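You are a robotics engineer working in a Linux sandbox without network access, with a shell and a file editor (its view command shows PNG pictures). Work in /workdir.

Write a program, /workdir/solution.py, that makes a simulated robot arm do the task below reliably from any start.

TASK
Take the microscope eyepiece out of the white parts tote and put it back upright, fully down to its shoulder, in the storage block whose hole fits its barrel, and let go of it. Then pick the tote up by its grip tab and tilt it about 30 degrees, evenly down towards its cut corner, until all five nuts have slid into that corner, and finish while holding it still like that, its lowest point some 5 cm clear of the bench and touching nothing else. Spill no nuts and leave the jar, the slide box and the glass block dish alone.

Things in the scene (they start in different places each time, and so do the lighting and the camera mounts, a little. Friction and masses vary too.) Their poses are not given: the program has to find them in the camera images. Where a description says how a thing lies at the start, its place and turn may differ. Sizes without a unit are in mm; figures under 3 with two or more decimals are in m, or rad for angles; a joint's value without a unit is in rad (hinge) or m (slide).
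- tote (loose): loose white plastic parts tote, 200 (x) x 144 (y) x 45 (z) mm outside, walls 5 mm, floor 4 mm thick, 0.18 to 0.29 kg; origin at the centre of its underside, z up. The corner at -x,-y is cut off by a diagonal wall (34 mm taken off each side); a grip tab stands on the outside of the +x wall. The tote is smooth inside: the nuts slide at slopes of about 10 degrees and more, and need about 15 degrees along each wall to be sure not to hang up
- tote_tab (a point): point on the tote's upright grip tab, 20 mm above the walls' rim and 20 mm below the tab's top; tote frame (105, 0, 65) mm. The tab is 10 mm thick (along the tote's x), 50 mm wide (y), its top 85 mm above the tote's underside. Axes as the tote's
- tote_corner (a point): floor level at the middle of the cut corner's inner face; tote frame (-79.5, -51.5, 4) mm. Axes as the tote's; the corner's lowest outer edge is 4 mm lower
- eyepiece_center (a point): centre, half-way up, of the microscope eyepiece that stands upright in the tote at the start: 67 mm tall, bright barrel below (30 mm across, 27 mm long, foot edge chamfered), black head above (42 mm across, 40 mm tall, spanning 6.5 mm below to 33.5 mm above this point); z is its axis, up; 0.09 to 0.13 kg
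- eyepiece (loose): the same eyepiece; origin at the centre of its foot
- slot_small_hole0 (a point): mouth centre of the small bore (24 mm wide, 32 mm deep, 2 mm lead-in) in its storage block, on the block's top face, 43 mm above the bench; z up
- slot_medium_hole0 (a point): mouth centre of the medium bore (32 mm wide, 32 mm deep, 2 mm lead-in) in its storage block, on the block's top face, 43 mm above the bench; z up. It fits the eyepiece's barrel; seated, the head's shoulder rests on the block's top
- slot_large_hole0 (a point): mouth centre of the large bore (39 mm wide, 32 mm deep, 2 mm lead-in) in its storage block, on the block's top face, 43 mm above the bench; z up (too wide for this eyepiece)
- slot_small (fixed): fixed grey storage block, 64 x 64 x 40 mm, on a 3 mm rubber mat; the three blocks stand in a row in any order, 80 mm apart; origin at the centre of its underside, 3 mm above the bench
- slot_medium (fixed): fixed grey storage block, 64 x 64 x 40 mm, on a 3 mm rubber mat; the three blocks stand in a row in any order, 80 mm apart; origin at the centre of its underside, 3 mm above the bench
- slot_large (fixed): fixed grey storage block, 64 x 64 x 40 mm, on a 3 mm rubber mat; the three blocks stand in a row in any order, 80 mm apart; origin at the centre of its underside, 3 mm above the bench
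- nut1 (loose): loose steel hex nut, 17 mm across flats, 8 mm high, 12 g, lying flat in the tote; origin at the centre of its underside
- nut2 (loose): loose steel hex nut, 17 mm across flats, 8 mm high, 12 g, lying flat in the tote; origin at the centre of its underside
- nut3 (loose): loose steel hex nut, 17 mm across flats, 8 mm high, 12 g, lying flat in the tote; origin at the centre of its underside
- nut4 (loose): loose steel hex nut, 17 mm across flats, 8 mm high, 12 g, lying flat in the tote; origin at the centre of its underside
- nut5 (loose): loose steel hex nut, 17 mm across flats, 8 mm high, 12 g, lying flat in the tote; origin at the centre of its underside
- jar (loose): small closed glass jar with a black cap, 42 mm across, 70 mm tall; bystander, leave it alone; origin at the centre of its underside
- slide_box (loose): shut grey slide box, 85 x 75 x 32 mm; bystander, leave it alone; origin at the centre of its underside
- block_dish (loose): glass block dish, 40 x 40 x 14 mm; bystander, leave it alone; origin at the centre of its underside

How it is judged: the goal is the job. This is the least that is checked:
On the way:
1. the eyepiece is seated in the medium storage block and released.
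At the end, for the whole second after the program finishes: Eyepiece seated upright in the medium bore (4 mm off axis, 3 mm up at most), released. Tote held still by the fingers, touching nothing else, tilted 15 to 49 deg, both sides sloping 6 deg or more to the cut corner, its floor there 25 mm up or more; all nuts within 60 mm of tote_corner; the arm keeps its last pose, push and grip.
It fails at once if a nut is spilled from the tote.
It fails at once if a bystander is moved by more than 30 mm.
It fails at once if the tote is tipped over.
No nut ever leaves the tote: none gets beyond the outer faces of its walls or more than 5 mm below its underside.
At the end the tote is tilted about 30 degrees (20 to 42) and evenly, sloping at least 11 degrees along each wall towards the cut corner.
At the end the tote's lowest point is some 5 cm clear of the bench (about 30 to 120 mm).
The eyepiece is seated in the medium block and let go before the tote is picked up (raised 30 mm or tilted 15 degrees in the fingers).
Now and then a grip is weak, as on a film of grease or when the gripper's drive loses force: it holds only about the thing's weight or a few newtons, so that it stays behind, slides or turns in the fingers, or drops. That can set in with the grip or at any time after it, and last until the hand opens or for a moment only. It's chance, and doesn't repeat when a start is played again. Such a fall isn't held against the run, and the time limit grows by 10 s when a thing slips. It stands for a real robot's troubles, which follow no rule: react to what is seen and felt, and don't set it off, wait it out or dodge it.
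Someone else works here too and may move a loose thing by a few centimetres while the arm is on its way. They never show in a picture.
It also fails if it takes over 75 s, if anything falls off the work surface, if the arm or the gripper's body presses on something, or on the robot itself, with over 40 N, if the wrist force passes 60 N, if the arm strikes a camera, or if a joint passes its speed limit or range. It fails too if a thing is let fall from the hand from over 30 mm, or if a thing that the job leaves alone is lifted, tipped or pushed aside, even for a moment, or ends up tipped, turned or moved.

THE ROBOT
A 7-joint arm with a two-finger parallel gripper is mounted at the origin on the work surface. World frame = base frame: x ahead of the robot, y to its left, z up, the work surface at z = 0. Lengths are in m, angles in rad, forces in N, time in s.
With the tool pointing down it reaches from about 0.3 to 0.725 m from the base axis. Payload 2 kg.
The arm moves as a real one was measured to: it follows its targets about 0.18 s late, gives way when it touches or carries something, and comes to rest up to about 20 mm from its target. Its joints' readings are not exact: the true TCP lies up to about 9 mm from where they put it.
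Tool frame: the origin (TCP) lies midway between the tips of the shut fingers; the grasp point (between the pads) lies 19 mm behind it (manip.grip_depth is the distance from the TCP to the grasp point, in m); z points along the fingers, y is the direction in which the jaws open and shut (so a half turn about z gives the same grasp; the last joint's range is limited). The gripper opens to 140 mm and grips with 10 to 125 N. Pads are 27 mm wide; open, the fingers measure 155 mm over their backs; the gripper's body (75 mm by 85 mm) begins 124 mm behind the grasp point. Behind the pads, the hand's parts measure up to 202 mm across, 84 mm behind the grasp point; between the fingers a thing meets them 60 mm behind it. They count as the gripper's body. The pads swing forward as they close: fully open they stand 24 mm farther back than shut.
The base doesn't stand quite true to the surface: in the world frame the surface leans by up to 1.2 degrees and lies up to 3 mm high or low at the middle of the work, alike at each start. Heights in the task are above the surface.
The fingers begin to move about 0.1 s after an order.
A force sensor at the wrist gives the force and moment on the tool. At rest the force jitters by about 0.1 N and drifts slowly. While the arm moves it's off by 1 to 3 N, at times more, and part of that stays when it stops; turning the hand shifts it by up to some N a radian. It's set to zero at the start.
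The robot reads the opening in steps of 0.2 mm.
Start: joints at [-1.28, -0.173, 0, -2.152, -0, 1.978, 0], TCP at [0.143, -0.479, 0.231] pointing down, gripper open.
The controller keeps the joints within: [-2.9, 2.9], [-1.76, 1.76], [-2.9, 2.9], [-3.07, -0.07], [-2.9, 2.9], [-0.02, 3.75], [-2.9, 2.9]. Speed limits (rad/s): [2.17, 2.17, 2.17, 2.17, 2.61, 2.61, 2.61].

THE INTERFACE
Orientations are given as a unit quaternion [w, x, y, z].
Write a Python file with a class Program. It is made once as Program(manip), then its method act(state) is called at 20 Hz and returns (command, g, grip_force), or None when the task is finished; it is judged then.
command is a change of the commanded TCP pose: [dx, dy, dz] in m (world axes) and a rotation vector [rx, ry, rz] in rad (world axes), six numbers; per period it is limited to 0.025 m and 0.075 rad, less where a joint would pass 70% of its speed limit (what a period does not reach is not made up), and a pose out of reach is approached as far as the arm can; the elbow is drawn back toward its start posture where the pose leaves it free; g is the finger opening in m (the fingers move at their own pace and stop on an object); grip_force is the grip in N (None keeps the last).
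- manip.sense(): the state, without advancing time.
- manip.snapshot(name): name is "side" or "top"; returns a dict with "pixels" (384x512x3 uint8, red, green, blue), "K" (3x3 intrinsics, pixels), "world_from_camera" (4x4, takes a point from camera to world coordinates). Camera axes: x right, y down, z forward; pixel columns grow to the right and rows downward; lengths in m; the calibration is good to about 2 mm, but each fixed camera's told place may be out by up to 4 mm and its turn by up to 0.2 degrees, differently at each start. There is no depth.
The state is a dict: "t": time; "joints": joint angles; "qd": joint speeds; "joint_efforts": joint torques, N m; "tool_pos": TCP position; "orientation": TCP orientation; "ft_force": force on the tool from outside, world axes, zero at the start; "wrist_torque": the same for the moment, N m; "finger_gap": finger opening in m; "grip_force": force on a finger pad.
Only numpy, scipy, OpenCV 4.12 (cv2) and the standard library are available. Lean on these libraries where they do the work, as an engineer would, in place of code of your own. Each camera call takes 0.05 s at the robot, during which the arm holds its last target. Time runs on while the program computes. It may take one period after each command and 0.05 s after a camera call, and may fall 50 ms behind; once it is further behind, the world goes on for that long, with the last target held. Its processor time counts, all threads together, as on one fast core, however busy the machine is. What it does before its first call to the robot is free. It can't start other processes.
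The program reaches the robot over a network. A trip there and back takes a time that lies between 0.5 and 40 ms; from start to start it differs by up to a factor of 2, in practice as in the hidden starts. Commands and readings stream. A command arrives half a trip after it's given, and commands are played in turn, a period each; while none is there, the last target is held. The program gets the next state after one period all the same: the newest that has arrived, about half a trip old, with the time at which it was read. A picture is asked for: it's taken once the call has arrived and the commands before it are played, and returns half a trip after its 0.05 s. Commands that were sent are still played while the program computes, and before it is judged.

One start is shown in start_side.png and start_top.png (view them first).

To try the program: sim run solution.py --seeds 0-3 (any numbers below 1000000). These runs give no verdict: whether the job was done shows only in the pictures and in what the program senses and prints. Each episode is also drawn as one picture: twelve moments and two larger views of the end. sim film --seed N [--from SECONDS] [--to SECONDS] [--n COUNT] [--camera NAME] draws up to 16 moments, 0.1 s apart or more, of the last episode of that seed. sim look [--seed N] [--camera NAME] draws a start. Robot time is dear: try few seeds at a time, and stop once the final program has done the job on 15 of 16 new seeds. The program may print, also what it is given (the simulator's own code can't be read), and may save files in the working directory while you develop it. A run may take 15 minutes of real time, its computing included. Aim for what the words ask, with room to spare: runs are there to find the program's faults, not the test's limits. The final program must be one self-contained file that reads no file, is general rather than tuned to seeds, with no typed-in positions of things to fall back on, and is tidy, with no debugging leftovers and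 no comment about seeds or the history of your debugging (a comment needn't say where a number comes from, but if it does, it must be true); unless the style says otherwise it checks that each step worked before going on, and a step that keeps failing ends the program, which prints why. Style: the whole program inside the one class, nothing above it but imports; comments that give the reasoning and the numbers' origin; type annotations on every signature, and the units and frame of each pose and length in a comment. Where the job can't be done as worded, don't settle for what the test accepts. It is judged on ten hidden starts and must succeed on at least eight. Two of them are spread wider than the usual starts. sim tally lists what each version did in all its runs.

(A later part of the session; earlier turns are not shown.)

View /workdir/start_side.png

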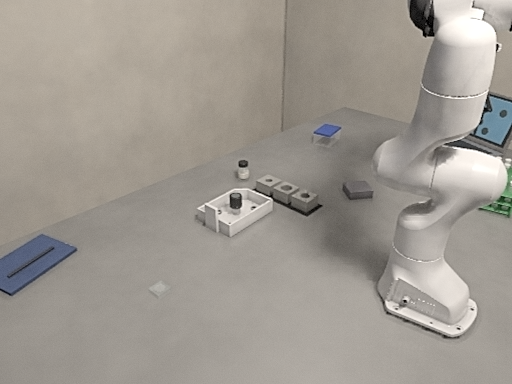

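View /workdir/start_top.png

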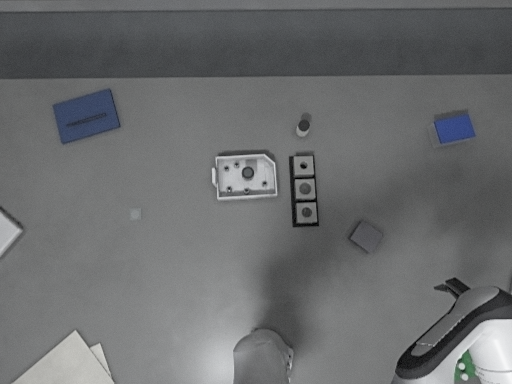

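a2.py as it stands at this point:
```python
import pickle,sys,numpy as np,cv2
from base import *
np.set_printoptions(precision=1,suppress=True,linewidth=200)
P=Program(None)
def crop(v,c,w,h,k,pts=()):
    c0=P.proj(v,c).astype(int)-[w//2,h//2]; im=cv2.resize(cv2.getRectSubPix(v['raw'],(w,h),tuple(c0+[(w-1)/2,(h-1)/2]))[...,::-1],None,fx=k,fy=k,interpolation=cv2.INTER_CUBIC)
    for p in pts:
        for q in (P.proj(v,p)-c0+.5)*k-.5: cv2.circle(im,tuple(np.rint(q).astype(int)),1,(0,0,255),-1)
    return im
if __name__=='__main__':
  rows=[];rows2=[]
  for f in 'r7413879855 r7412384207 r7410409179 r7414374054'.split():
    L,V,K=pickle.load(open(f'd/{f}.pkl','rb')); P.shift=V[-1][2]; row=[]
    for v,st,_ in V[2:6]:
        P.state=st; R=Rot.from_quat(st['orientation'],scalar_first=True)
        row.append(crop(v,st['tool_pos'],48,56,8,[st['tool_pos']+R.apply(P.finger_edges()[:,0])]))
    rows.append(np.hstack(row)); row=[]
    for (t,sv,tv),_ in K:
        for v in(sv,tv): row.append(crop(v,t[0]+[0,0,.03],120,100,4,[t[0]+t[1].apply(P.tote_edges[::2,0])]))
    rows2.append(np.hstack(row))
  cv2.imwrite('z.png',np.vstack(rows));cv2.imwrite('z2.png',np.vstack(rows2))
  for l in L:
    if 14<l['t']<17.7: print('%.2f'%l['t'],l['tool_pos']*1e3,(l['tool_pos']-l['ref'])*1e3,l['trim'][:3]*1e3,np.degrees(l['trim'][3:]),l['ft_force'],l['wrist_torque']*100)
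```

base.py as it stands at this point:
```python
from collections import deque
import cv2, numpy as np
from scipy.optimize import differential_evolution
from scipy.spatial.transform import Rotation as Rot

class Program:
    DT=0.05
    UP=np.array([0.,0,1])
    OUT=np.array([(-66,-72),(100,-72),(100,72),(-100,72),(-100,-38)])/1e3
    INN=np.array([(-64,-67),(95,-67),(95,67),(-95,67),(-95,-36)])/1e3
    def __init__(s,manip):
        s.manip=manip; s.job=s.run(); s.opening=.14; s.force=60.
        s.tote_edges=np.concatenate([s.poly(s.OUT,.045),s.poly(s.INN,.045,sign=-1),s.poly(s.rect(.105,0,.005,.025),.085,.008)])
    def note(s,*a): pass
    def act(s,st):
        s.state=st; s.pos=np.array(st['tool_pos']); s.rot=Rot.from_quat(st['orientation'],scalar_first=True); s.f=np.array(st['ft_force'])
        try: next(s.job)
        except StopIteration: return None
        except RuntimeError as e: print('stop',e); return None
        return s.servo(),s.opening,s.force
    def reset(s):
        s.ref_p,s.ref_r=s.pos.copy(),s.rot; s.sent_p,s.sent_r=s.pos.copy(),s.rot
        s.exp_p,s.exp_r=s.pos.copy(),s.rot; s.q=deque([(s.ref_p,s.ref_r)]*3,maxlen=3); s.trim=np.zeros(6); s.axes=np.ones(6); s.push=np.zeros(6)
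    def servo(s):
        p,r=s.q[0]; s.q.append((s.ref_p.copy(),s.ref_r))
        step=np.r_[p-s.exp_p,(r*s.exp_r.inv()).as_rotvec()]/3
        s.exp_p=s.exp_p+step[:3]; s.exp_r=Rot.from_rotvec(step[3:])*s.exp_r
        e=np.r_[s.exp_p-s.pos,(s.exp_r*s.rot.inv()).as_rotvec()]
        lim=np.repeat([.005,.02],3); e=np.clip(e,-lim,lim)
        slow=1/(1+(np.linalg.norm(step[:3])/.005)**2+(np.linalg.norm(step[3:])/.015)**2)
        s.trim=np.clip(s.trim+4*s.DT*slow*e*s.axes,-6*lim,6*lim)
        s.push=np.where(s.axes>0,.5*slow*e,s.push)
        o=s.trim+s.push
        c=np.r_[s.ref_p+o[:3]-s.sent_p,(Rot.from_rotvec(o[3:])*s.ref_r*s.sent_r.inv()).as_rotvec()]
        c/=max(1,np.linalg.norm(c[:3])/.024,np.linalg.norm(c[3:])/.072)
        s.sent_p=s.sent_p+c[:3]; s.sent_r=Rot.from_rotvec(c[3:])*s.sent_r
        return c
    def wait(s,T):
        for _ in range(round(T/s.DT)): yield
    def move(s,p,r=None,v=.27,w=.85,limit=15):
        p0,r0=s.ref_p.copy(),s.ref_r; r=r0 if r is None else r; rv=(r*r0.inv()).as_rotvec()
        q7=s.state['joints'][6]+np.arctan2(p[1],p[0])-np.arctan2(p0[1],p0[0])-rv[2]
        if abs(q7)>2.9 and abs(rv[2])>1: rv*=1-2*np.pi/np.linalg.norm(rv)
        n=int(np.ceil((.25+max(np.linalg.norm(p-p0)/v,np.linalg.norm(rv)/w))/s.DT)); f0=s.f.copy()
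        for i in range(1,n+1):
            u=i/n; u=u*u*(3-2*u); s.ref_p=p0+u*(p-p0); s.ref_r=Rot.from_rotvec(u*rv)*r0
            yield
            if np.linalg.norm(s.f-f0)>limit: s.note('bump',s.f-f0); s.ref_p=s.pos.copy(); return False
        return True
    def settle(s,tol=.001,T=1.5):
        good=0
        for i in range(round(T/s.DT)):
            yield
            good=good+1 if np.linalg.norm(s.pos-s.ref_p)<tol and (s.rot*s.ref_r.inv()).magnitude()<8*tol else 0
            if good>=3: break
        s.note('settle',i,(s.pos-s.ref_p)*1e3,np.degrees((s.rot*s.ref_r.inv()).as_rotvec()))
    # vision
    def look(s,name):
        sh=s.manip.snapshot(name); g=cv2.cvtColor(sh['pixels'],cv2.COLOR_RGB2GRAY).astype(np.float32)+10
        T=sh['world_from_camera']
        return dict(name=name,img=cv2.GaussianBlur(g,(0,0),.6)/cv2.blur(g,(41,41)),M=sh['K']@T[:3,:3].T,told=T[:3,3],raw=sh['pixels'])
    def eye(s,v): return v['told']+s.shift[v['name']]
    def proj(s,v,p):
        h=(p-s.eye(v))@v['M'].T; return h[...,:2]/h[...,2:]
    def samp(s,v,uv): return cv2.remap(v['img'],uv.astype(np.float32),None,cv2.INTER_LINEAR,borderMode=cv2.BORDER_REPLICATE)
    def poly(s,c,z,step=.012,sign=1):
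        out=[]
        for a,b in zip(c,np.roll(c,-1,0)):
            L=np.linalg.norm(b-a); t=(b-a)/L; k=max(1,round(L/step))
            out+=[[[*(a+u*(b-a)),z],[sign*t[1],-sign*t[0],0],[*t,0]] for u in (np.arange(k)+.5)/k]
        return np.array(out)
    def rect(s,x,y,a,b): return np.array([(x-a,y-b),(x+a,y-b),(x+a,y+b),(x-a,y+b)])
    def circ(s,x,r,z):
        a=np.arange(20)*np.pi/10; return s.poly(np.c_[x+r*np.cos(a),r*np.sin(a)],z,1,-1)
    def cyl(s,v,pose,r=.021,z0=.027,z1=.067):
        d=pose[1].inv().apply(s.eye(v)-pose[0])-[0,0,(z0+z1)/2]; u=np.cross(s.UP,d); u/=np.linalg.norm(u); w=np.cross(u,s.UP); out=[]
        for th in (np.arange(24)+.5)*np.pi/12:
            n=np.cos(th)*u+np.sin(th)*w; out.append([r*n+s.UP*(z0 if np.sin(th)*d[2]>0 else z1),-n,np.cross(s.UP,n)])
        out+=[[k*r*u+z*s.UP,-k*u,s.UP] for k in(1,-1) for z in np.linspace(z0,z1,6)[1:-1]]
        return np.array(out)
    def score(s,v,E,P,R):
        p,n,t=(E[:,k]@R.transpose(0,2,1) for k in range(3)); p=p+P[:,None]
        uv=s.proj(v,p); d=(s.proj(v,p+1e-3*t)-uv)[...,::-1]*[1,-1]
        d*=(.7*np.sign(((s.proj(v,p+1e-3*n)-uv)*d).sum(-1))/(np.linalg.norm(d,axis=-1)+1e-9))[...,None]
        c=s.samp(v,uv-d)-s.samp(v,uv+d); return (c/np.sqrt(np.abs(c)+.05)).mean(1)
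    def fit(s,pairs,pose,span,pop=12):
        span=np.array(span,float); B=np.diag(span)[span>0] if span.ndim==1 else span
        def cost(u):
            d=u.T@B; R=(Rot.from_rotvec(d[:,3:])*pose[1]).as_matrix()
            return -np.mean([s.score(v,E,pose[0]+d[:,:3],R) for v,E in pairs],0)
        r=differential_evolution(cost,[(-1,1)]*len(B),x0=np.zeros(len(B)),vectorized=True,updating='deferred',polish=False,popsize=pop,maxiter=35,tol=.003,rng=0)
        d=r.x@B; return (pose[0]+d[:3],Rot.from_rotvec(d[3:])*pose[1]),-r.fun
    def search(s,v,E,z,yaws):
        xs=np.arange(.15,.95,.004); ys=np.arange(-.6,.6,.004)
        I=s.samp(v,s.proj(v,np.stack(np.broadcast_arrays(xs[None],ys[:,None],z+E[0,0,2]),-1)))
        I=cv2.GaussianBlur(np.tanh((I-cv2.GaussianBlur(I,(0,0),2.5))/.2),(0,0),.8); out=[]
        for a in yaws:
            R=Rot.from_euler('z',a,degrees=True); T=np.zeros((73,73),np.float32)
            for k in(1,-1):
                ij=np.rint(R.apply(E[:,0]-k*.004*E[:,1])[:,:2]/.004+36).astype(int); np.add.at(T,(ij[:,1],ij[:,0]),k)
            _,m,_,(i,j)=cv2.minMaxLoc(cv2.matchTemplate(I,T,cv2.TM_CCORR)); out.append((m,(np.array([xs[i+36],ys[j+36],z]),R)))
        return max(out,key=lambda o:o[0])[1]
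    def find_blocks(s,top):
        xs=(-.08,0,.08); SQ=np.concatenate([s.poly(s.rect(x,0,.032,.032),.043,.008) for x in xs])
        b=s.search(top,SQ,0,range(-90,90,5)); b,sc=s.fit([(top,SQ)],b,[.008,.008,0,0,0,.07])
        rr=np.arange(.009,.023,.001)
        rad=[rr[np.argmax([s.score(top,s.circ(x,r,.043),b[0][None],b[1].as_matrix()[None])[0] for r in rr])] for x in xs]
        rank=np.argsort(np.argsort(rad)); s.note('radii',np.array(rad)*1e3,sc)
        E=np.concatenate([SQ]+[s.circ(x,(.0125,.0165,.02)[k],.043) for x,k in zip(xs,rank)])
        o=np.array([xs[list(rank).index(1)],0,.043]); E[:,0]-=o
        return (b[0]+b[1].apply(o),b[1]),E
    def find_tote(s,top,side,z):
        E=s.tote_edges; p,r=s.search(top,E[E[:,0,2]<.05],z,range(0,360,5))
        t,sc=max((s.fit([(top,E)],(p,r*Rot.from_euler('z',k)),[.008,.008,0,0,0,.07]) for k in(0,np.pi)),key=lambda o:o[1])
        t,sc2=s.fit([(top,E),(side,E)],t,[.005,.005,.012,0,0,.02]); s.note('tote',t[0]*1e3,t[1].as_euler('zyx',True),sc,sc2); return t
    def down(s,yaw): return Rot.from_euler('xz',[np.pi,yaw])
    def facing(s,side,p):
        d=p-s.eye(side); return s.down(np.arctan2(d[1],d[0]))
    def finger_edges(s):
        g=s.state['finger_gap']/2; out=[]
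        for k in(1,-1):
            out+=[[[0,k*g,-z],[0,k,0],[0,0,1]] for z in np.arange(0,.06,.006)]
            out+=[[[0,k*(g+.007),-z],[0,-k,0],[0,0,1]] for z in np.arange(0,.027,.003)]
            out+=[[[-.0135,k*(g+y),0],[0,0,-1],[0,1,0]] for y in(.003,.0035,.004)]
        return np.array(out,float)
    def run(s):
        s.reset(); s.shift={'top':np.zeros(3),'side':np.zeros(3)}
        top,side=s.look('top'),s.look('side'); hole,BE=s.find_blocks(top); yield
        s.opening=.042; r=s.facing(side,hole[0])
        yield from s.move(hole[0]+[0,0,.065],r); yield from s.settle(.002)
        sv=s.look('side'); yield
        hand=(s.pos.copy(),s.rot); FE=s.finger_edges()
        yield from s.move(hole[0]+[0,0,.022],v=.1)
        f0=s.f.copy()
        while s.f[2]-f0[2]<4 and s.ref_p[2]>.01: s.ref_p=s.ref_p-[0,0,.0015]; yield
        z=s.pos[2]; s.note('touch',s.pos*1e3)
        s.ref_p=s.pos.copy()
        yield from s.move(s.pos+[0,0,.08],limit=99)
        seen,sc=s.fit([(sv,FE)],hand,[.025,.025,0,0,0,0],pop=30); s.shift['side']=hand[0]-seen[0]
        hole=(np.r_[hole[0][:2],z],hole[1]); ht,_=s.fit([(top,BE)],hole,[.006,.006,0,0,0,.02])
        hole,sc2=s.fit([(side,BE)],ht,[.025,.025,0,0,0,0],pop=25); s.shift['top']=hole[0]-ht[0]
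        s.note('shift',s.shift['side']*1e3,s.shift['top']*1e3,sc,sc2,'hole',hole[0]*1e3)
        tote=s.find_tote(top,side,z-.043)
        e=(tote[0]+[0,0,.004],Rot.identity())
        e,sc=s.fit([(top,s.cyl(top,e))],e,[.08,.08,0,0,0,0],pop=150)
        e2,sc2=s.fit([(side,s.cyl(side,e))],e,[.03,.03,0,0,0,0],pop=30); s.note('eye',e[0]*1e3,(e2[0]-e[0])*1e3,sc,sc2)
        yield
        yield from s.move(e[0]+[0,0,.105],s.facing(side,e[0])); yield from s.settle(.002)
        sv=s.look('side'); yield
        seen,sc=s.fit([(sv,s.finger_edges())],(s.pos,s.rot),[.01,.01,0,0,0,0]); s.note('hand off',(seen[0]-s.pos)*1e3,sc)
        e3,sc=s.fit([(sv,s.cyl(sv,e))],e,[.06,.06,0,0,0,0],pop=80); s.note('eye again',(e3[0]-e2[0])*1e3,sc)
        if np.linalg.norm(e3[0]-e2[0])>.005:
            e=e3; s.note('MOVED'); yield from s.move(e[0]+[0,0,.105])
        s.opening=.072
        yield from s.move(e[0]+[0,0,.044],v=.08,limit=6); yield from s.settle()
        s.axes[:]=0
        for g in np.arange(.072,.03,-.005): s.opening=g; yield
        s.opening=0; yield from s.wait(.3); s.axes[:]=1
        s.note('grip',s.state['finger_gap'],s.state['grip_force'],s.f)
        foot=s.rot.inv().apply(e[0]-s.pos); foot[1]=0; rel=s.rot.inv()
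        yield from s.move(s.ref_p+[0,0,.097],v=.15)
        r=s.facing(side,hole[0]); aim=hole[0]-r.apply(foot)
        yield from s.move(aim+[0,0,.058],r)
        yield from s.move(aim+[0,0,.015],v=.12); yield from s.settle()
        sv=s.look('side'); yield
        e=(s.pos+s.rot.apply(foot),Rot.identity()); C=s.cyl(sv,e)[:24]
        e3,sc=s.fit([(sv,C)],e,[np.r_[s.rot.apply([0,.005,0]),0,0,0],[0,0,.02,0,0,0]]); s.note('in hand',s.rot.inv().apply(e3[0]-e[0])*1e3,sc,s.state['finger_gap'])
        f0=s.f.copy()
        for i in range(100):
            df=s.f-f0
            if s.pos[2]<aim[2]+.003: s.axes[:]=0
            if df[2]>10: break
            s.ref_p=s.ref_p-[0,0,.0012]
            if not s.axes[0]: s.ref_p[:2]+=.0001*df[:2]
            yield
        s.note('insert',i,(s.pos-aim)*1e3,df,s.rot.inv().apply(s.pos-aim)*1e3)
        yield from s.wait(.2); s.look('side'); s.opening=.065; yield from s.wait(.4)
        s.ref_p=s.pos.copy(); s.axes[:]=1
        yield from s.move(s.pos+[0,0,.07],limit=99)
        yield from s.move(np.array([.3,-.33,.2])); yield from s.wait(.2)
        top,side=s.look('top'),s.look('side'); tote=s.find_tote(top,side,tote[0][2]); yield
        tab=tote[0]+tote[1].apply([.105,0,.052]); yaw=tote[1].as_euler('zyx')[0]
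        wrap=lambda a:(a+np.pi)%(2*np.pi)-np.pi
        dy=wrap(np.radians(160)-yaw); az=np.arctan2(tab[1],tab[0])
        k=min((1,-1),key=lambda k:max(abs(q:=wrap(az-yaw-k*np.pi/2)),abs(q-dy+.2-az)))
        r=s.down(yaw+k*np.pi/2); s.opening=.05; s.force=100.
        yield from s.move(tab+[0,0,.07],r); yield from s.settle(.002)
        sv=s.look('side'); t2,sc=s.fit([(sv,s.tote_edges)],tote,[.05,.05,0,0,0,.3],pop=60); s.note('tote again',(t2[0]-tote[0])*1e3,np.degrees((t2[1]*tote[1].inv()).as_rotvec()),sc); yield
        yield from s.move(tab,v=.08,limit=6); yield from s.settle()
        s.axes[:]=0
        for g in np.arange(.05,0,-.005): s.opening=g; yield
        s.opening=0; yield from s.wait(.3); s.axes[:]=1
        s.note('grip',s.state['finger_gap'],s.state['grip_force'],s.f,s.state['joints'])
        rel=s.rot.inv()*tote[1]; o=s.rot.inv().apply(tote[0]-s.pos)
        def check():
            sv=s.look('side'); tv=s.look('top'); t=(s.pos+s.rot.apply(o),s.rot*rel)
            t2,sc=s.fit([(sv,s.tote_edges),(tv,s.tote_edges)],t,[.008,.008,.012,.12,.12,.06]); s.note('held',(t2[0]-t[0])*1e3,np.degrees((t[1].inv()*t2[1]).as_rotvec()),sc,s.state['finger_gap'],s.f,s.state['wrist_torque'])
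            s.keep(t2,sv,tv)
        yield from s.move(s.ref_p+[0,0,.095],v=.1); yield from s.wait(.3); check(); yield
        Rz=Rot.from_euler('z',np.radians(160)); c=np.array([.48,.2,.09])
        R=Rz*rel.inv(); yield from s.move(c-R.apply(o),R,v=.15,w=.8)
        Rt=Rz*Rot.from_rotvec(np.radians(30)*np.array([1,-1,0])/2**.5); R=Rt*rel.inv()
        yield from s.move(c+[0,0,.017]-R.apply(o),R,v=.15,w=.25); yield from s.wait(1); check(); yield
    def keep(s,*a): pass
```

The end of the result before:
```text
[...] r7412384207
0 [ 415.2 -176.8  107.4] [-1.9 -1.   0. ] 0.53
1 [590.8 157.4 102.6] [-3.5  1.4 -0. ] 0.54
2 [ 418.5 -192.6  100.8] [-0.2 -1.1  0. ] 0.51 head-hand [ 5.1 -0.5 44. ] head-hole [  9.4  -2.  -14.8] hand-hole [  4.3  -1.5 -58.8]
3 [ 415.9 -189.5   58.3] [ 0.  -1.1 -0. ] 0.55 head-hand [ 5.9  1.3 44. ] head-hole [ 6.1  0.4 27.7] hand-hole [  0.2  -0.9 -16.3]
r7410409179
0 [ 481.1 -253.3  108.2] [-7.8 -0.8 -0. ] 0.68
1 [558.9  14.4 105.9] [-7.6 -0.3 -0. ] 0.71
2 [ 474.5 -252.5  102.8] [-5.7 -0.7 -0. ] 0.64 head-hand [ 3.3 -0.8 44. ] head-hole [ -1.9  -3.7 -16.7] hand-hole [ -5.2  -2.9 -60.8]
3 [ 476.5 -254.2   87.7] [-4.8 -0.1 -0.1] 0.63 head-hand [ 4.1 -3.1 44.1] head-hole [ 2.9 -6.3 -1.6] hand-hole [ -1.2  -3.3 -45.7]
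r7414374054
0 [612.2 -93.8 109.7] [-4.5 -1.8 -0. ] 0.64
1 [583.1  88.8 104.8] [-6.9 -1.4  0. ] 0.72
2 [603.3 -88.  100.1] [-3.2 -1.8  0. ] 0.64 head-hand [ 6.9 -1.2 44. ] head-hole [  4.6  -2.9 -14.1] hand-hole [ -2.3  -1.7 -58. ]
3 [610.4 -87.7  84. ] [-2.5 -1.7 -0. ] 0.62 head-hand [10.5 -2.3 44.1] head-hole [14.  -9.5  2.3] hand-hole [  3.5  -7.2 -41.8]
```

```bash
cd /workdir; cat > a5.py <<'E'
from a2 import *
import glob,time
from scipy.ndimage import maximum_filter
P.shift={'top':np.zeros(3),'side':np.zeros(3)}
class M:
    def snapshot(s,n): return s.d[n][0]
P.manip=M(); ims=[]
for f in sorted(glob.glob('d/cap*')):
    P.manip.d=pickle.load(open(f,'rb')); top,side=P.look('top'),P.look('side')
    tote=P.find_tote(top,side,0)
    xs=np.arange(.25,.9,.004); ys=np.arange(-.5,.5,.004)
    g=dict(top,img=cv2.GaussianBlur(np.log(cv2.cvtColor(top['raw'],cv2.COLOR_RGB2GRAY).astype(np.float32)+10),(0,0),1.2))
    I=P.samp(g,P.proj(top,np.stack(np.broadcast_arrays(xs[None],ys[:,None],.01),-1)))
    th=cv2.morphologyEx(I,cv2.MORPH_TOPHAT,np.ones((17,17))); th=cv2.morphologyEx(th,cv2.MORPH_OPEN,np.ones((4,4)))
    I2=P.samp(top,P.proj(top,np.stack(np.broadcast_arrays(xs[None],ys[:,None],.06),-1)))
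    bh=cv2.morphologyEx(cv2.GaussianBlur(I2,(0,0),1),cv2.MORPH_BLACKHAT,np.ones((17,17))); bh=cv2.GaussianBlur(cv2.morphologyEx(bh,cv2.MORPH_OPEN,cv2.getStructuringElement(cv2.MORPH_ELLIPSE,(7,7))),(0,0),2)
    j,i=np.nonzero((bh==maximum_filter(bh,9))&(bh>.08)); o=np.argsort(-bh[j,i])[:8]; out=[]
    for a,b in zip(i[o],j[o]):
        p=(np.array([xs[a],ys[b],0]),Rot.identity()); r=[]
        for kw in({},dict(r=.0175,z0=.056,z1=.07)):
            q,s1=P.fit([(top,P.cyl(top,p,**kw))],p,[.01,.01,0,0,0,0]); q2,s2=P.fit([(side,P.cyl(side,q,**kw))],q,[.025,.025,0,0,0,0],pop=20); r+=[s1,s2]
        d=-cv2.pointPolygonTest((P.OUT*1e3).astype(np.float32),tuple(tote[1].inv().apply(q[0]-tote[0])[:2]*1e3),True)-21
        out.append('(%d,%d d%d b%.2f E%.2f/%.2f J%.2f/%.2f)'%(q[0][0]*1e3,q[0][1]*1e3,d,bh[b,a],*r))
    print(*out[:5])
    ims.append(np.dstack([np.clip(bh*400,0,255),(th>.04)*255,I2*100]).astype(np.uint8).transpose(1,0,2)[::-1,::-1])
cv2.imwrite('z.png',cv2.resize(np.vstack([np.hstack(ims[i:i+3]) for i in range(0,12,3)]),None,fx=2,fy=2))
E
python3 a5.py
python3 - <<'E'
s=open('/workdir/base.py').read()
a=s.index("        r=s.facing(side,hole[0]); aim"); b=s.index("    def keep")
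s=s[:a]+"""        k=int(tote[0][0]*1e4)%3
        yield from s.move(np.r_[(.5*e[0]+.5*hole[0])[:2],s.ref_p[2]]+[-.08,0,0]) if 0 else s.wait(0)
        d=hole[0]-e[0]; d[2]=0
        for i in range(40):
            s.ref_p=s.ref_p+d/40
            if i==(3,14,24)[k]: s.opening=.06
            yield
        yield from s.move(np.array([.3,-.3,.18])); yield from s.wait(.2)
        s.look('top'),s.look('side'); yield from s.wait(1); s.look('top'),s.look('side'); yield
"""+s[b:]
open('/workdir/dev.py','w').write(s+open('/workdir/wrap.txt').read())
E
sim run dev.py --seeds 4-9 | grep -v -e settle -e radii
```

View /workdir/z.png

```text
(585,169 d-92 b0.56 E0.53/0.61 J0.42/0.49) (488,-181 d214 b0.40 E0.32/0.09 J0.55/0.12) (738,-46 d169 b0.39 E0.29/0.23 J0.47/0.63) (411,-174 d241 b0.30 E0.14/0.13 J0.50/0.08) (600,67 d-7 b0.26 E0.21/0.25 J0.29/0.16)
(570,247 d-89 b0.58 E0.55/0.52 J0.48/0.39) (750,-112 d256 b0.39 E0.25/0.22 J0.48/0.63) (486,-191 d282 b0.38 E0.31/0.15 J0.56/0.09) (570,303 d-47 b0.38 E0.29/0.11 J0.45/0.22) (749,488 d188 b0.34 E0.16/0.02 J0.18/0.03)
(568,10 d-87 b0.59 E0.56/0.52 J0.47/0.35) (554,-230 d140 b0.43 E0.24/0.16 J0.59/0.19) (739,-24 d67 b0.39 E0.27/0.20 J0.51/0.63) (583,-88 d-2 b0.38 E0.34/0.17 J0.30/0.27) (464,-38 d-2 b0.36 E0.29/0.11 J0.25/0.14)
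(588,85 d-87 b0.63 E0.60/0.57 J0.45/0.47) (740,486 d327 b0.57 E0.21/0.03 J0.26/0.02) (448,-71 d110 b0.48 E0.46/0.20 J0.63/0.20) (694,61 d-31 b0.42 E0.16/0.21 J0.21/0.18) (631,-14 d-1 b0.41 E0.36/0.12 J0.32/0.10)
(617,75 d-83 b0.42 E0.56/0.49 J0.41/0.38) (657,-165 d82 b0.38 E0.30/0.26 J0.52/0.59) (466,-221 d184 b0.36 E0.29/0.18 J0.55/0.18) (742,486 d307 b0.30 E0.12/0.01 J0.17/0.02) (693,-10 d-47 b0.29 E0.22/0.12 J0.28/0.12)
(500,223 d-82 b0.55 E0.51/0.53 J0.44/0.45) (723,-22 d224 b0.39 E0.23/0.19 J0.47/0.64) (660,-148 d296 b0.36 E0.23/0.18 J0.54/0.14) (583,-136 d245 b0.33 E0.05/0.13 J0.47/0.17) (432,224 d-45 b0.29 E0.24/0.15 J0.40/0.18)
(455,203 d-78 b0.57 E0.58/0.53 J0.45/0.46) (563,-277 d315 b0.50 E0.21/0.10 J0.63/0.20) (485,-274 d307 b0.43 E0.09/0.05 J0.50/0.13) (522,222 d-48 b0.38 E0.26/0.16 J0.32/0.09) (391,62 d0 b0.34 E0.29/0.18 J0.28/0.19)
(612,114 d-80 b0.52 E0.53/0.64 J0.39/0.50) (714,19 d39 b0.32 E0.30/0.21 J0.44/0.64) (606,-140 d141 b0.28 E0.24/0.21 J0.46/0.27) (536,143 d-39 b0.28 E0.16/0.13 J0.26/0.22) (566,42 d-42 b0.26 E0.26/0.16 J0.27/0.16)
(480,113 d-92 b0.54 E0.53/0.48 J0.43/0.43) (521,-135 d112 b0.44 E0.31/0.15 J0.56/0.07) (456,-24 d-3 b0.41 E0.33/0.20 J0.34/0.28) (741,-130 d201 b0.41 E0.25/0.32 J0.49/0.61) (484,-32 d6 b0.37 E0.25/0.13 J0.26/0.20)
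(575,83 d-90 b0.47 E0.55/0.38 J0.41/0.55) (452,-243 d220 b0.44 E0.27/0.09 J0.59/0.17) (670,-149 d103 b0.36 E0.25/0.17 J0.48/0.60) (574,-212 d143 b0.32 E0.22/0.16 J0.32/0.15) (499,-203 d160 b0.31 E0.21/0.14 J0.31/0.10)
(588,17 d-88 b0.61 E0.54/0.54 J0.44/0.40) (717,-83 d37 b0.39 E0.28/0.25 J0.47/0.53) (653,-176 d95 b0.33 E0.22/0.15 J0.49/0.06) (575,-172 d84 b0.30 E0.08/0.13 J0.48/0.09) (604,-92 d7 b0.24 E0.28/0.14 J0.31/0.17)
(531,68 d-88 b0.44 E0.57/0.50 J0.46/0.36) (663,-124 d86 b0.38 E0.24/0.21 J0.54/0.20) (734,-31 d102 b0.36 E0.28/0.12 J0.49/0.62) (536,-70 d9 b0.36 E0.30/0.20 J0.31/0.11) (585,-121 d66 b0.29 E0.11/0.07 J0.47/0.17)
seed 4: ran (17.22 s, 0.19 s of it while the program computed)
  peaks (forces smoothed over 0.04 s; joint_speed as a share of its limit): {'wrist_N': 9.37, 'joint_speed': 0.33}
  printed:
    5.04 touch [ 547.87 -216.67   42.57]
    5.59 shift [-1.86 -9.56  0.  ] [-1.32 -2.75  0.  ] 0.6095 0.4496 hole [ 547.97 -220.13   42.57]
    5.59 tote [635.4   41.98  -5.08] [-67.86   0.    -0.  ] 0.348 0.3104
    5.59 eye [616.34  72.02  -1.08] [ 0.2  -2.01  0.  ] 0.5639 0.4904
    8.20 hand off [-4.78 -0.96  0.  ] 0.6638
    8.20 eye again [-0.21  0.58  0.  ] 0.5418
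    10.25 grip 0.03873 61.2 [-0.09 -0.12  1.96]
    d/r7600758120.pkl
seed 5: ran (20.35 s, 0.18 s of it while the program computed)
  peaks (forces smoothed over 0.04 s; joint_speed as a share of its limit): {'wrist_N': 9.32, 'joint_speed': 0.31}
  printed:
    5.87 touch [ 588.86 -139.92   41.44]
    6.42 shift [-2.11 -3.08  0.  ] [ 0.43 -4.03  0.  ] 0.5898 0.39 hole [ 589.58 -144.59   41.44]
    6.42 tote [493.63 202.93  -8.16] [-147.36    0.     -0.  ] 0.4496 0.375
    6.42 eye [501.25 219.28  -4.16] [-0.4  -0.68  0.  ] 0.5087 0.5443
    9.93 hand off [-0.23 -3.32  0.  ] 0.6197
    9.93 eye again [ 0.16 -0.02  0.  ] 0.5323
    13.07 grip 0.03873 61 [ 0.11 -0.07 -0.25]
    d/r7603990359.pkl
seed 6: ran (20.15 s, 0.18 s of it while the program computed)
  peaks (forces smoothed over 0.04 s; joint_speed as a share of its limit): {'wrist_N': 8.6, 'joint_speed': 0.44}
  printed:
    6.17 touch [ 691.97 -144.63   41.82]
    6.72 shift [-15.13   5.89   0.  ] [-8.95  1.73  0.  ] 0.6746 0.4642 hole [ 683.52 -143.47   41.82]
    6.72 tote [587.21 129.82  -5.84] [104.93   0.    -0.  ] 0.3624 0.3127
    6.72 eye [603.3  115.6   -1.84] [1.25 0.51 0.  ] 0.5327 0.6522
    9.28 hand off [-7.87  4.33  0.  ] 0.5297
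    9.28 eye again [ 0.69 -0.34  0.  ] 0.6289
    12.57 grip 0.03855 60.55 [-0.29 -0.16  0.27]
    d/r7602369039.pkl
seed 7: ran (17.25 s, 0.21 s of it while the program computed)
  peaks (forces smoothed over 0.04 s; joint_speed as a share of its limit): {'wrist_N': 9.68, 'joint_speed': 0.36}
  printed:
    4.74 touch [ 486.84 -279.65   43.24]
    5.29 shift [-9.26 -1.58  0.  ] [-2.98 -1.07  0.  ] 0.5879 0.4463 hole [ 485.6  -281.11   43.24]
    5.29 tote [456.99 166.8   -8.08] [-105.81    0.     -0.  ] 0.4618 0.4176
    5.29 eye [452.71 202.86  -4.08] [0.3 0.2 0. ] 0.5842 0.5394
    8.52 hand off [-5.08 -0.6   0.  ] 0.7088
    8.52 eye again [-0.01 -0.11  0.  ] 0.5165
    10.52 grip 0.04 35.96 [-0.33  0.2   0.87]
    d/r7602613320.pkl
seed 8: ran (18.91 s, 0.19 s of it while the program computed)
  peaks (forces smoothed over 0.04 s; joint_speed as a share of its limit): {'wrist_N': 9.14, 'joint_speed': 0.41}
  printed:
    5.36 touch [ 615.09 -257.21   43.39]
    5.91 shift [-6.92  4.81  0.  ] [-7.6   0.17  0.  ] 0.6213 0.4325 hole [ 606.88 -257.51   43.39]
    5.91 tote [576.65  74.29  -5.38] [132.12   0.    -0.  ] 0.3876 0.3525
    5.91 eye [568.19  83.9   -1.38] [ 12.28 -10.05   0.  ] 0.5484 0.3798
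    8.38 hand off [-7.72  5.17  0.  ] 0.6412
    8.38 eye again [-4.12  2.04  0.  ] 0.4089
    11.68 grip 0.03855 61.13 [0.44 0.02 1.06]
    d/r7617226463.pkl
seed 9: ran (16.92 s, 0.19 s of it while the program computed)
  peaks (forces smoothed over 0.04 s; joint_speed as a share of its limit): {'wrist_N': 10.49, 'joint_speed': 0.22}
  printed:
    4.84 touch [ 445.27 -145.41   41.2 ]
    5.39 shift [  2.09 -15.63   0.  ] [-8.01 -1.9   0.  ] 0.5753 0.3569 hole [ 438.83 -147.97   41.2 ]
    5.39 tote [474.93  92.72  -4.84] [-83.73   0.    -0.  ] 0.3961 0.3199
    5.39 eye [472.02 111.81  -0.84] [-1.24 -3.69  0.  ] 0.5347 0.485
    8.15 hand off [-3.46  0.05  0.  ] 0.6257
    8.15 eye again [0.63 0.42 0.  ] 0.4698
    10.15 grip 0.03855 60.92 [-0.3  -0.15  0.68]
    d/r7616611214.pkl
seed 4 drawn, picture: /workdir/pics/film_24_4.png
seed 5 drawn, picture: /workdir/pics/film_24_5.png
seed 6 drawn, picture: /workdir/pics/film_24_6.png
seed 7 drawn, picture: /workdir/pics/film_24_7.png
seed 8 drawn, picture: /workdir/pics/film_24_8.png
seed 9 drawn, picture: /workdir/pics/film_24_9.png
6 run
```

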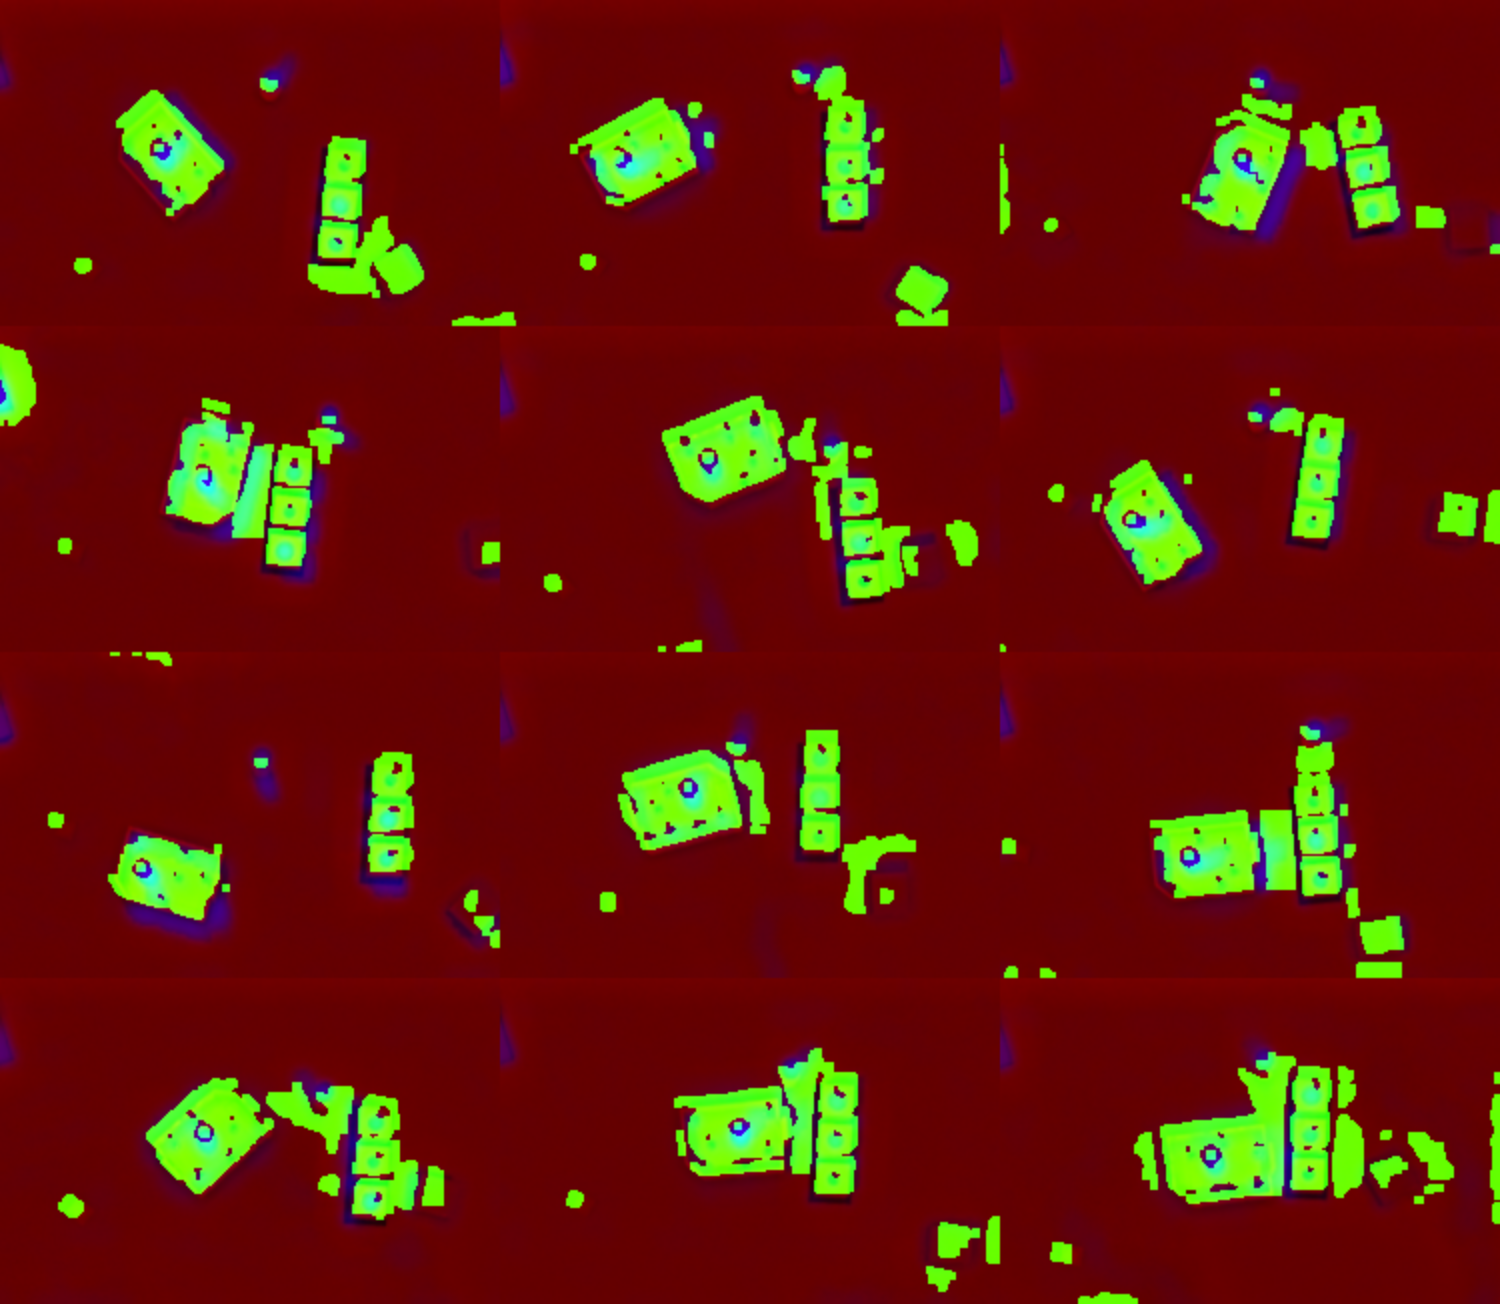

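```bash
cd /workdir; cat > a6.py <<'E'
from a2 import *
rows=[]
for f in 'r7600758120 r7603990359 r7602369039 r7602613320 r7617226463 r7616611214'.split():
    L,V,K=pickle.load(open(f'd/{f}.pkl','rb')); P.shift=V[-1][2]
    rows.append(np.hstack([crop(v,np.array([.55,.03,.03]),160,110,3) for v,_,_ in V[-4:]]))
    if f=='r7602613320':
        for l in L:
            if 10<l['t']<13: print('%.2f %.1f %.1f'%(l['t'],l['finger_gap']*1e3,l['grip_force']),l['tool_pos']*1e3,l['ft_force'])
cv2.imwrite('z.png',np.vstack(rows))
E
python3 a6.py
```

View /workdir/z.png

```text
10.02 62.8 0.0 [453.7 203.9  39.5] [-0.2  0.3  0.1]
10.07 57.9 0.0 [453.7 203.9  39.5] [-0.1 -0.   0.1]
10.12 52.9 0.0 [453.7 203.8  39.5] [-0.1  0.1 -0. ]
10.17 47.8 0.0 [453.8 203.7  39.5] [-0.  -0.1  0. ]
10.22 42.9 0.0 [454.  203.8  39.5] [-0.   0.5  0.1]
10.27 39.3 49.9 [454.6 203.9  40.1] [1.4 1.4 0.1]
10.32 38.7 60.9 [455.  203.9  40.5] [ 0.1  0.4 -1. ]
10.37 38.7 60.9 [454.7 203.7  40.2] [-0.6  0.  -1.1]
10.42 38.7 61.3 [454.5 203.6  40.1] [-0.2  0.3  1.7]
10.47 38.7 61.4 [454.6 203.5  40. ] [-0.4  0.1  2.2]
10.52 40.0 36.0 [454.6 203.5  40. ] [-0.3  0.2  0.9]
10.57 40.5 25.7 [454.5 203.5  40. ] [-0.1  0.4 -0.4]
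10.62 40.5 24.4 [454.5 203.4  40. ] [-0.1  0.5 -0.1]
10.67 40.5 24.2 [454.5 203.4  40. ] [-0.1  0.5  0. ]
10.72 40.5 24.2 [454.6 203.3  39.9] [-0.4  0.5  0.4]
10.77 40.5 24.1 [454.6 203.2  40. ] [-0.2  0.2 -0.9]
10.82 40.5 24.1 [454.9 203.1  40.3] [-0.5  0.5 -1.8]
10.87 40.5 24.1 [455.6 203.   41.3] [-0.4  0.2 -2. ]
10.92 40.5 24.1 [456.5 202.8  43.5] [ 0.2  0.5 -2.9]
10.97 40.5 24.1 [456.8 202.2  47.2] [ 0.5  0.6 -3.8]
11.02 40.5 24.1 [457.  201.5  52.7] [ 0.8  1.1 -2.9]
11.07 40.5 24.1 [457.2 200.7  59.8] [ 0.2  0.9 -3. ]
11.12 40.5 24.1 [457.5 200.1  68.2] [-0.4  1.4 -3.8]
11.17 40.5 24.1 [457.8 199.9  77.4] [-1.1  0.4 -2.1]
11.22 40.5 24.1 [458.1 199.9  86.9] [-1.8 -0.6 -1.5]
11.27 40.5 24.1 [458.2 200.1  96.3] [-1.  -0.2  0.3]
11.32 40.5 24.1 [458.1 200.3 105.3] [ 0.2 -0.8 -0.9]
11.37 40.5 24.1 [457.9 200.5 113.5] [-0.6  1.2 -1.7]
11.42 40.5 24.1 [457.5 200.7 120.8] [-0.2 -0.  -1. ]
11.47 40.5 24.1 [457.  200.9 126.9] [-0.   0.4 -0.7]
11.52 40.5 24.1 [456.5 201.  131.6] [-0.7  0.6 -0.6]
11.57 40.5 24.1 [456.  200.2 134.8] [-1.   1.6 -0.8]
11.62 40.5 24.1 [455.8 197.  136.6] [-0.7  1.9 -0.4]
11.67 40.5 24.1 [456.3 191.1 137.5] [-1.3  2.4 -0.7]
11.72 46.5 0.0 [457.5 182.5 137.5] [-1.6  1.4  0.7]
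11.77 58.1 0.0 [459.4 171.7 137.1] [-0.8 -0.2 -1.6]
11.82 59.9 0.0 [461.5 159.2 136.7] [-0.1 -0.2 -1.1]
11.87 59.9 0.0 [463.3 145.8 136.3] [-1.   0.7 -0.5]
11.92 59.9 0.0 [464.7 132.1 135.9] [0.6 0.2 0.7]
11.97 59.9 0.0 [465.7 118.6 135.8] [ 1.5  0.8 -0. ]
12.02 59.9 0.0 [466.3 105.6 135.8] [-0.4  0.4 -0.4]
12.07 59.9 0.0 [466.8  93.2 135.9] [ 0.2  0.2 -1. ]
12.12 59.9 0.0 [467.   81.3 136.2] [0.2 0.8 0.7]
12.17 59.9 0.0 [467.3  69.8 136.5] [-0.2  0.7 -0.6]
12.22 59.9 0.0 [467.5  58.6 136.8] [1.8 0.8 0.9]
12.27 59.9 0.0 [467.8  47.5 137.1] [0.2 0.5 0.1]
12.32 59.9 0.0 [468.1  36.3 137.4] [ 0.1  0.6 -0.4]
12.37 59.9 0.0 [468.6  24.8 137.6] [-0.3  1.  -0.4]
12.42 59.9 0.0 [469.   13.  137.7] [ 1.   0.  -0.2]
12.47 59.9 0.0 [469.2   1.  137.6] [-0.8  0.   0. ]
12.52 59.9 0.0 [469.  -11.1 137.4] [-0.7 -0.7 -0.7]
12.57 59.9 0.0 [468.5 -23.2 137.3] [ 0.  -0.8 -0.6]
12.62 59.9 0.0 [467.7 -35.2 137.2] [ 0.8 -0.1 -1.6]
12.67 59.9 0.0 [467.  -47.1 137.3] [-0.6  1.3 -1.6]
12.72 59.9 0.0 [466.4 -58.9 137.8] [-1.   0.8 -0.4]
12.77 59.9 0.0 [466.3 -70.6 138.5] [-0.8  0.6 -0. ]
12.82 59.9 0.0 [466.5 -82.3 139.4] [0.3 0.8 0.8]
12.87 59.9 0.0 [467.1 -94.  140.2] [-1.4  1.6 -0. ]
12.92 59.9 0.0 [ 467.9 -106.   140.8] [-1.7  1.4  1. ]
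12.97 59.9 0.0 [ 468.9 -118.1  141.3] [-0.4  1.8  0.6]
```

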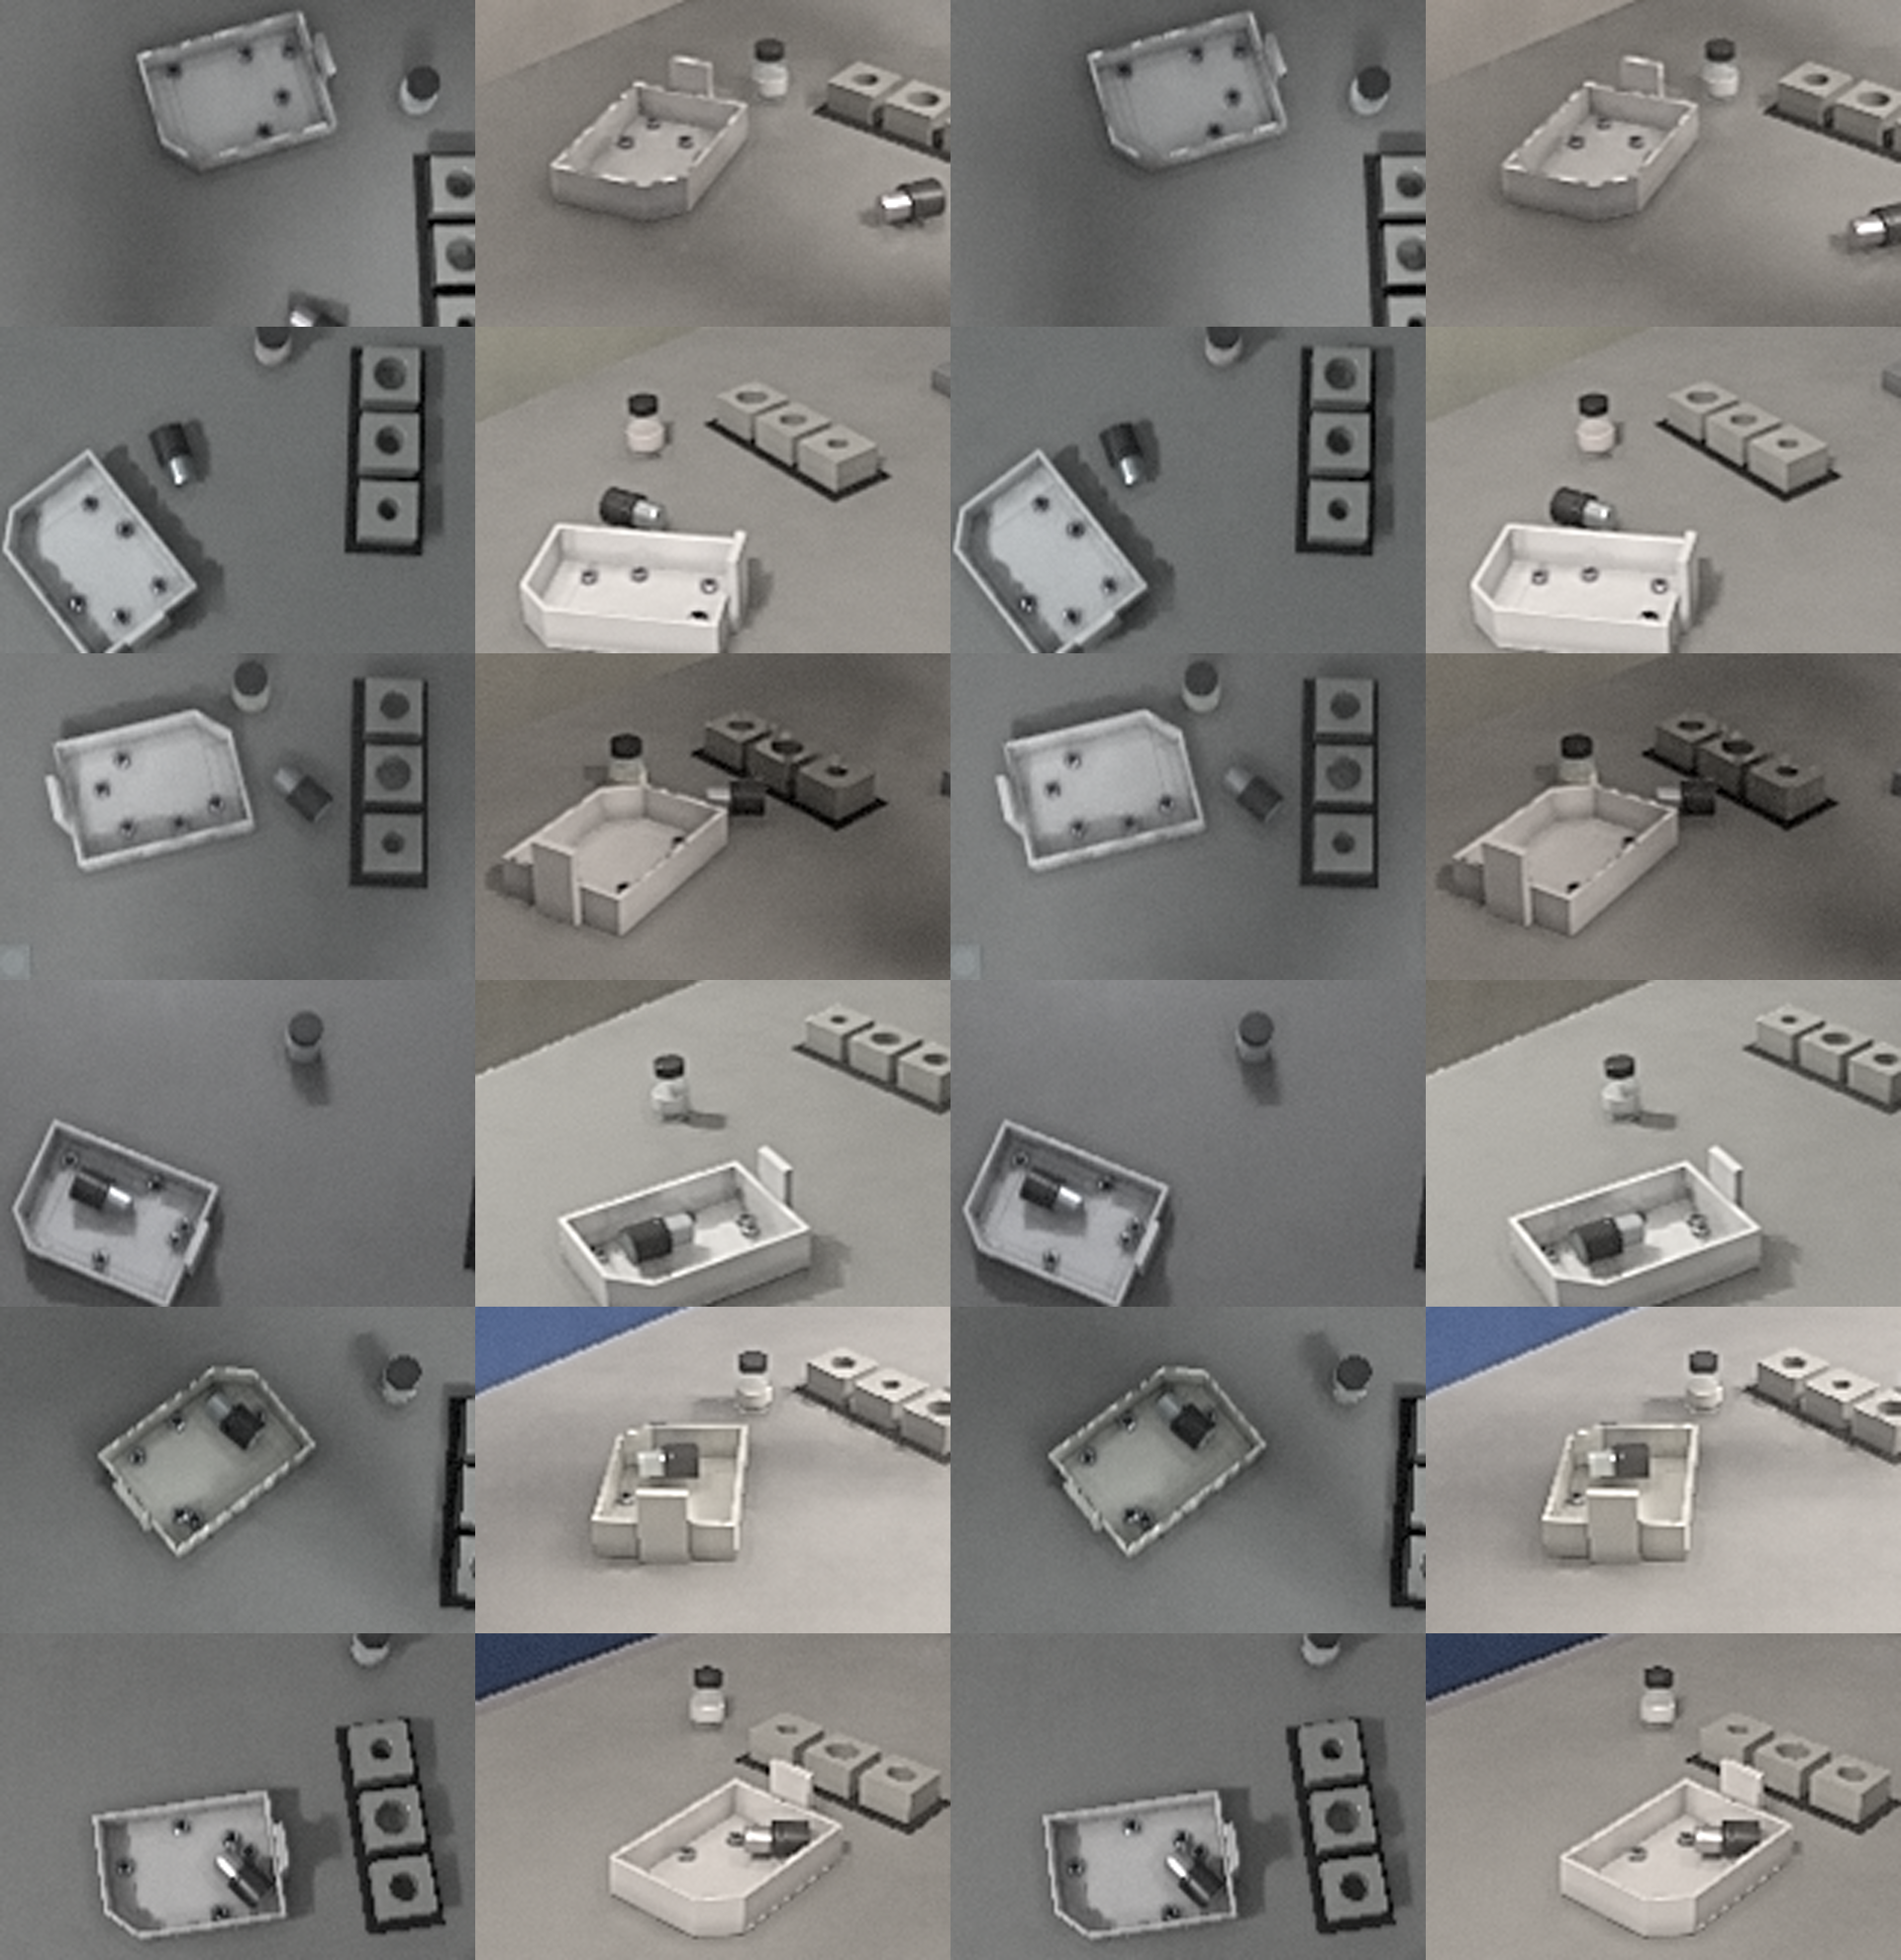

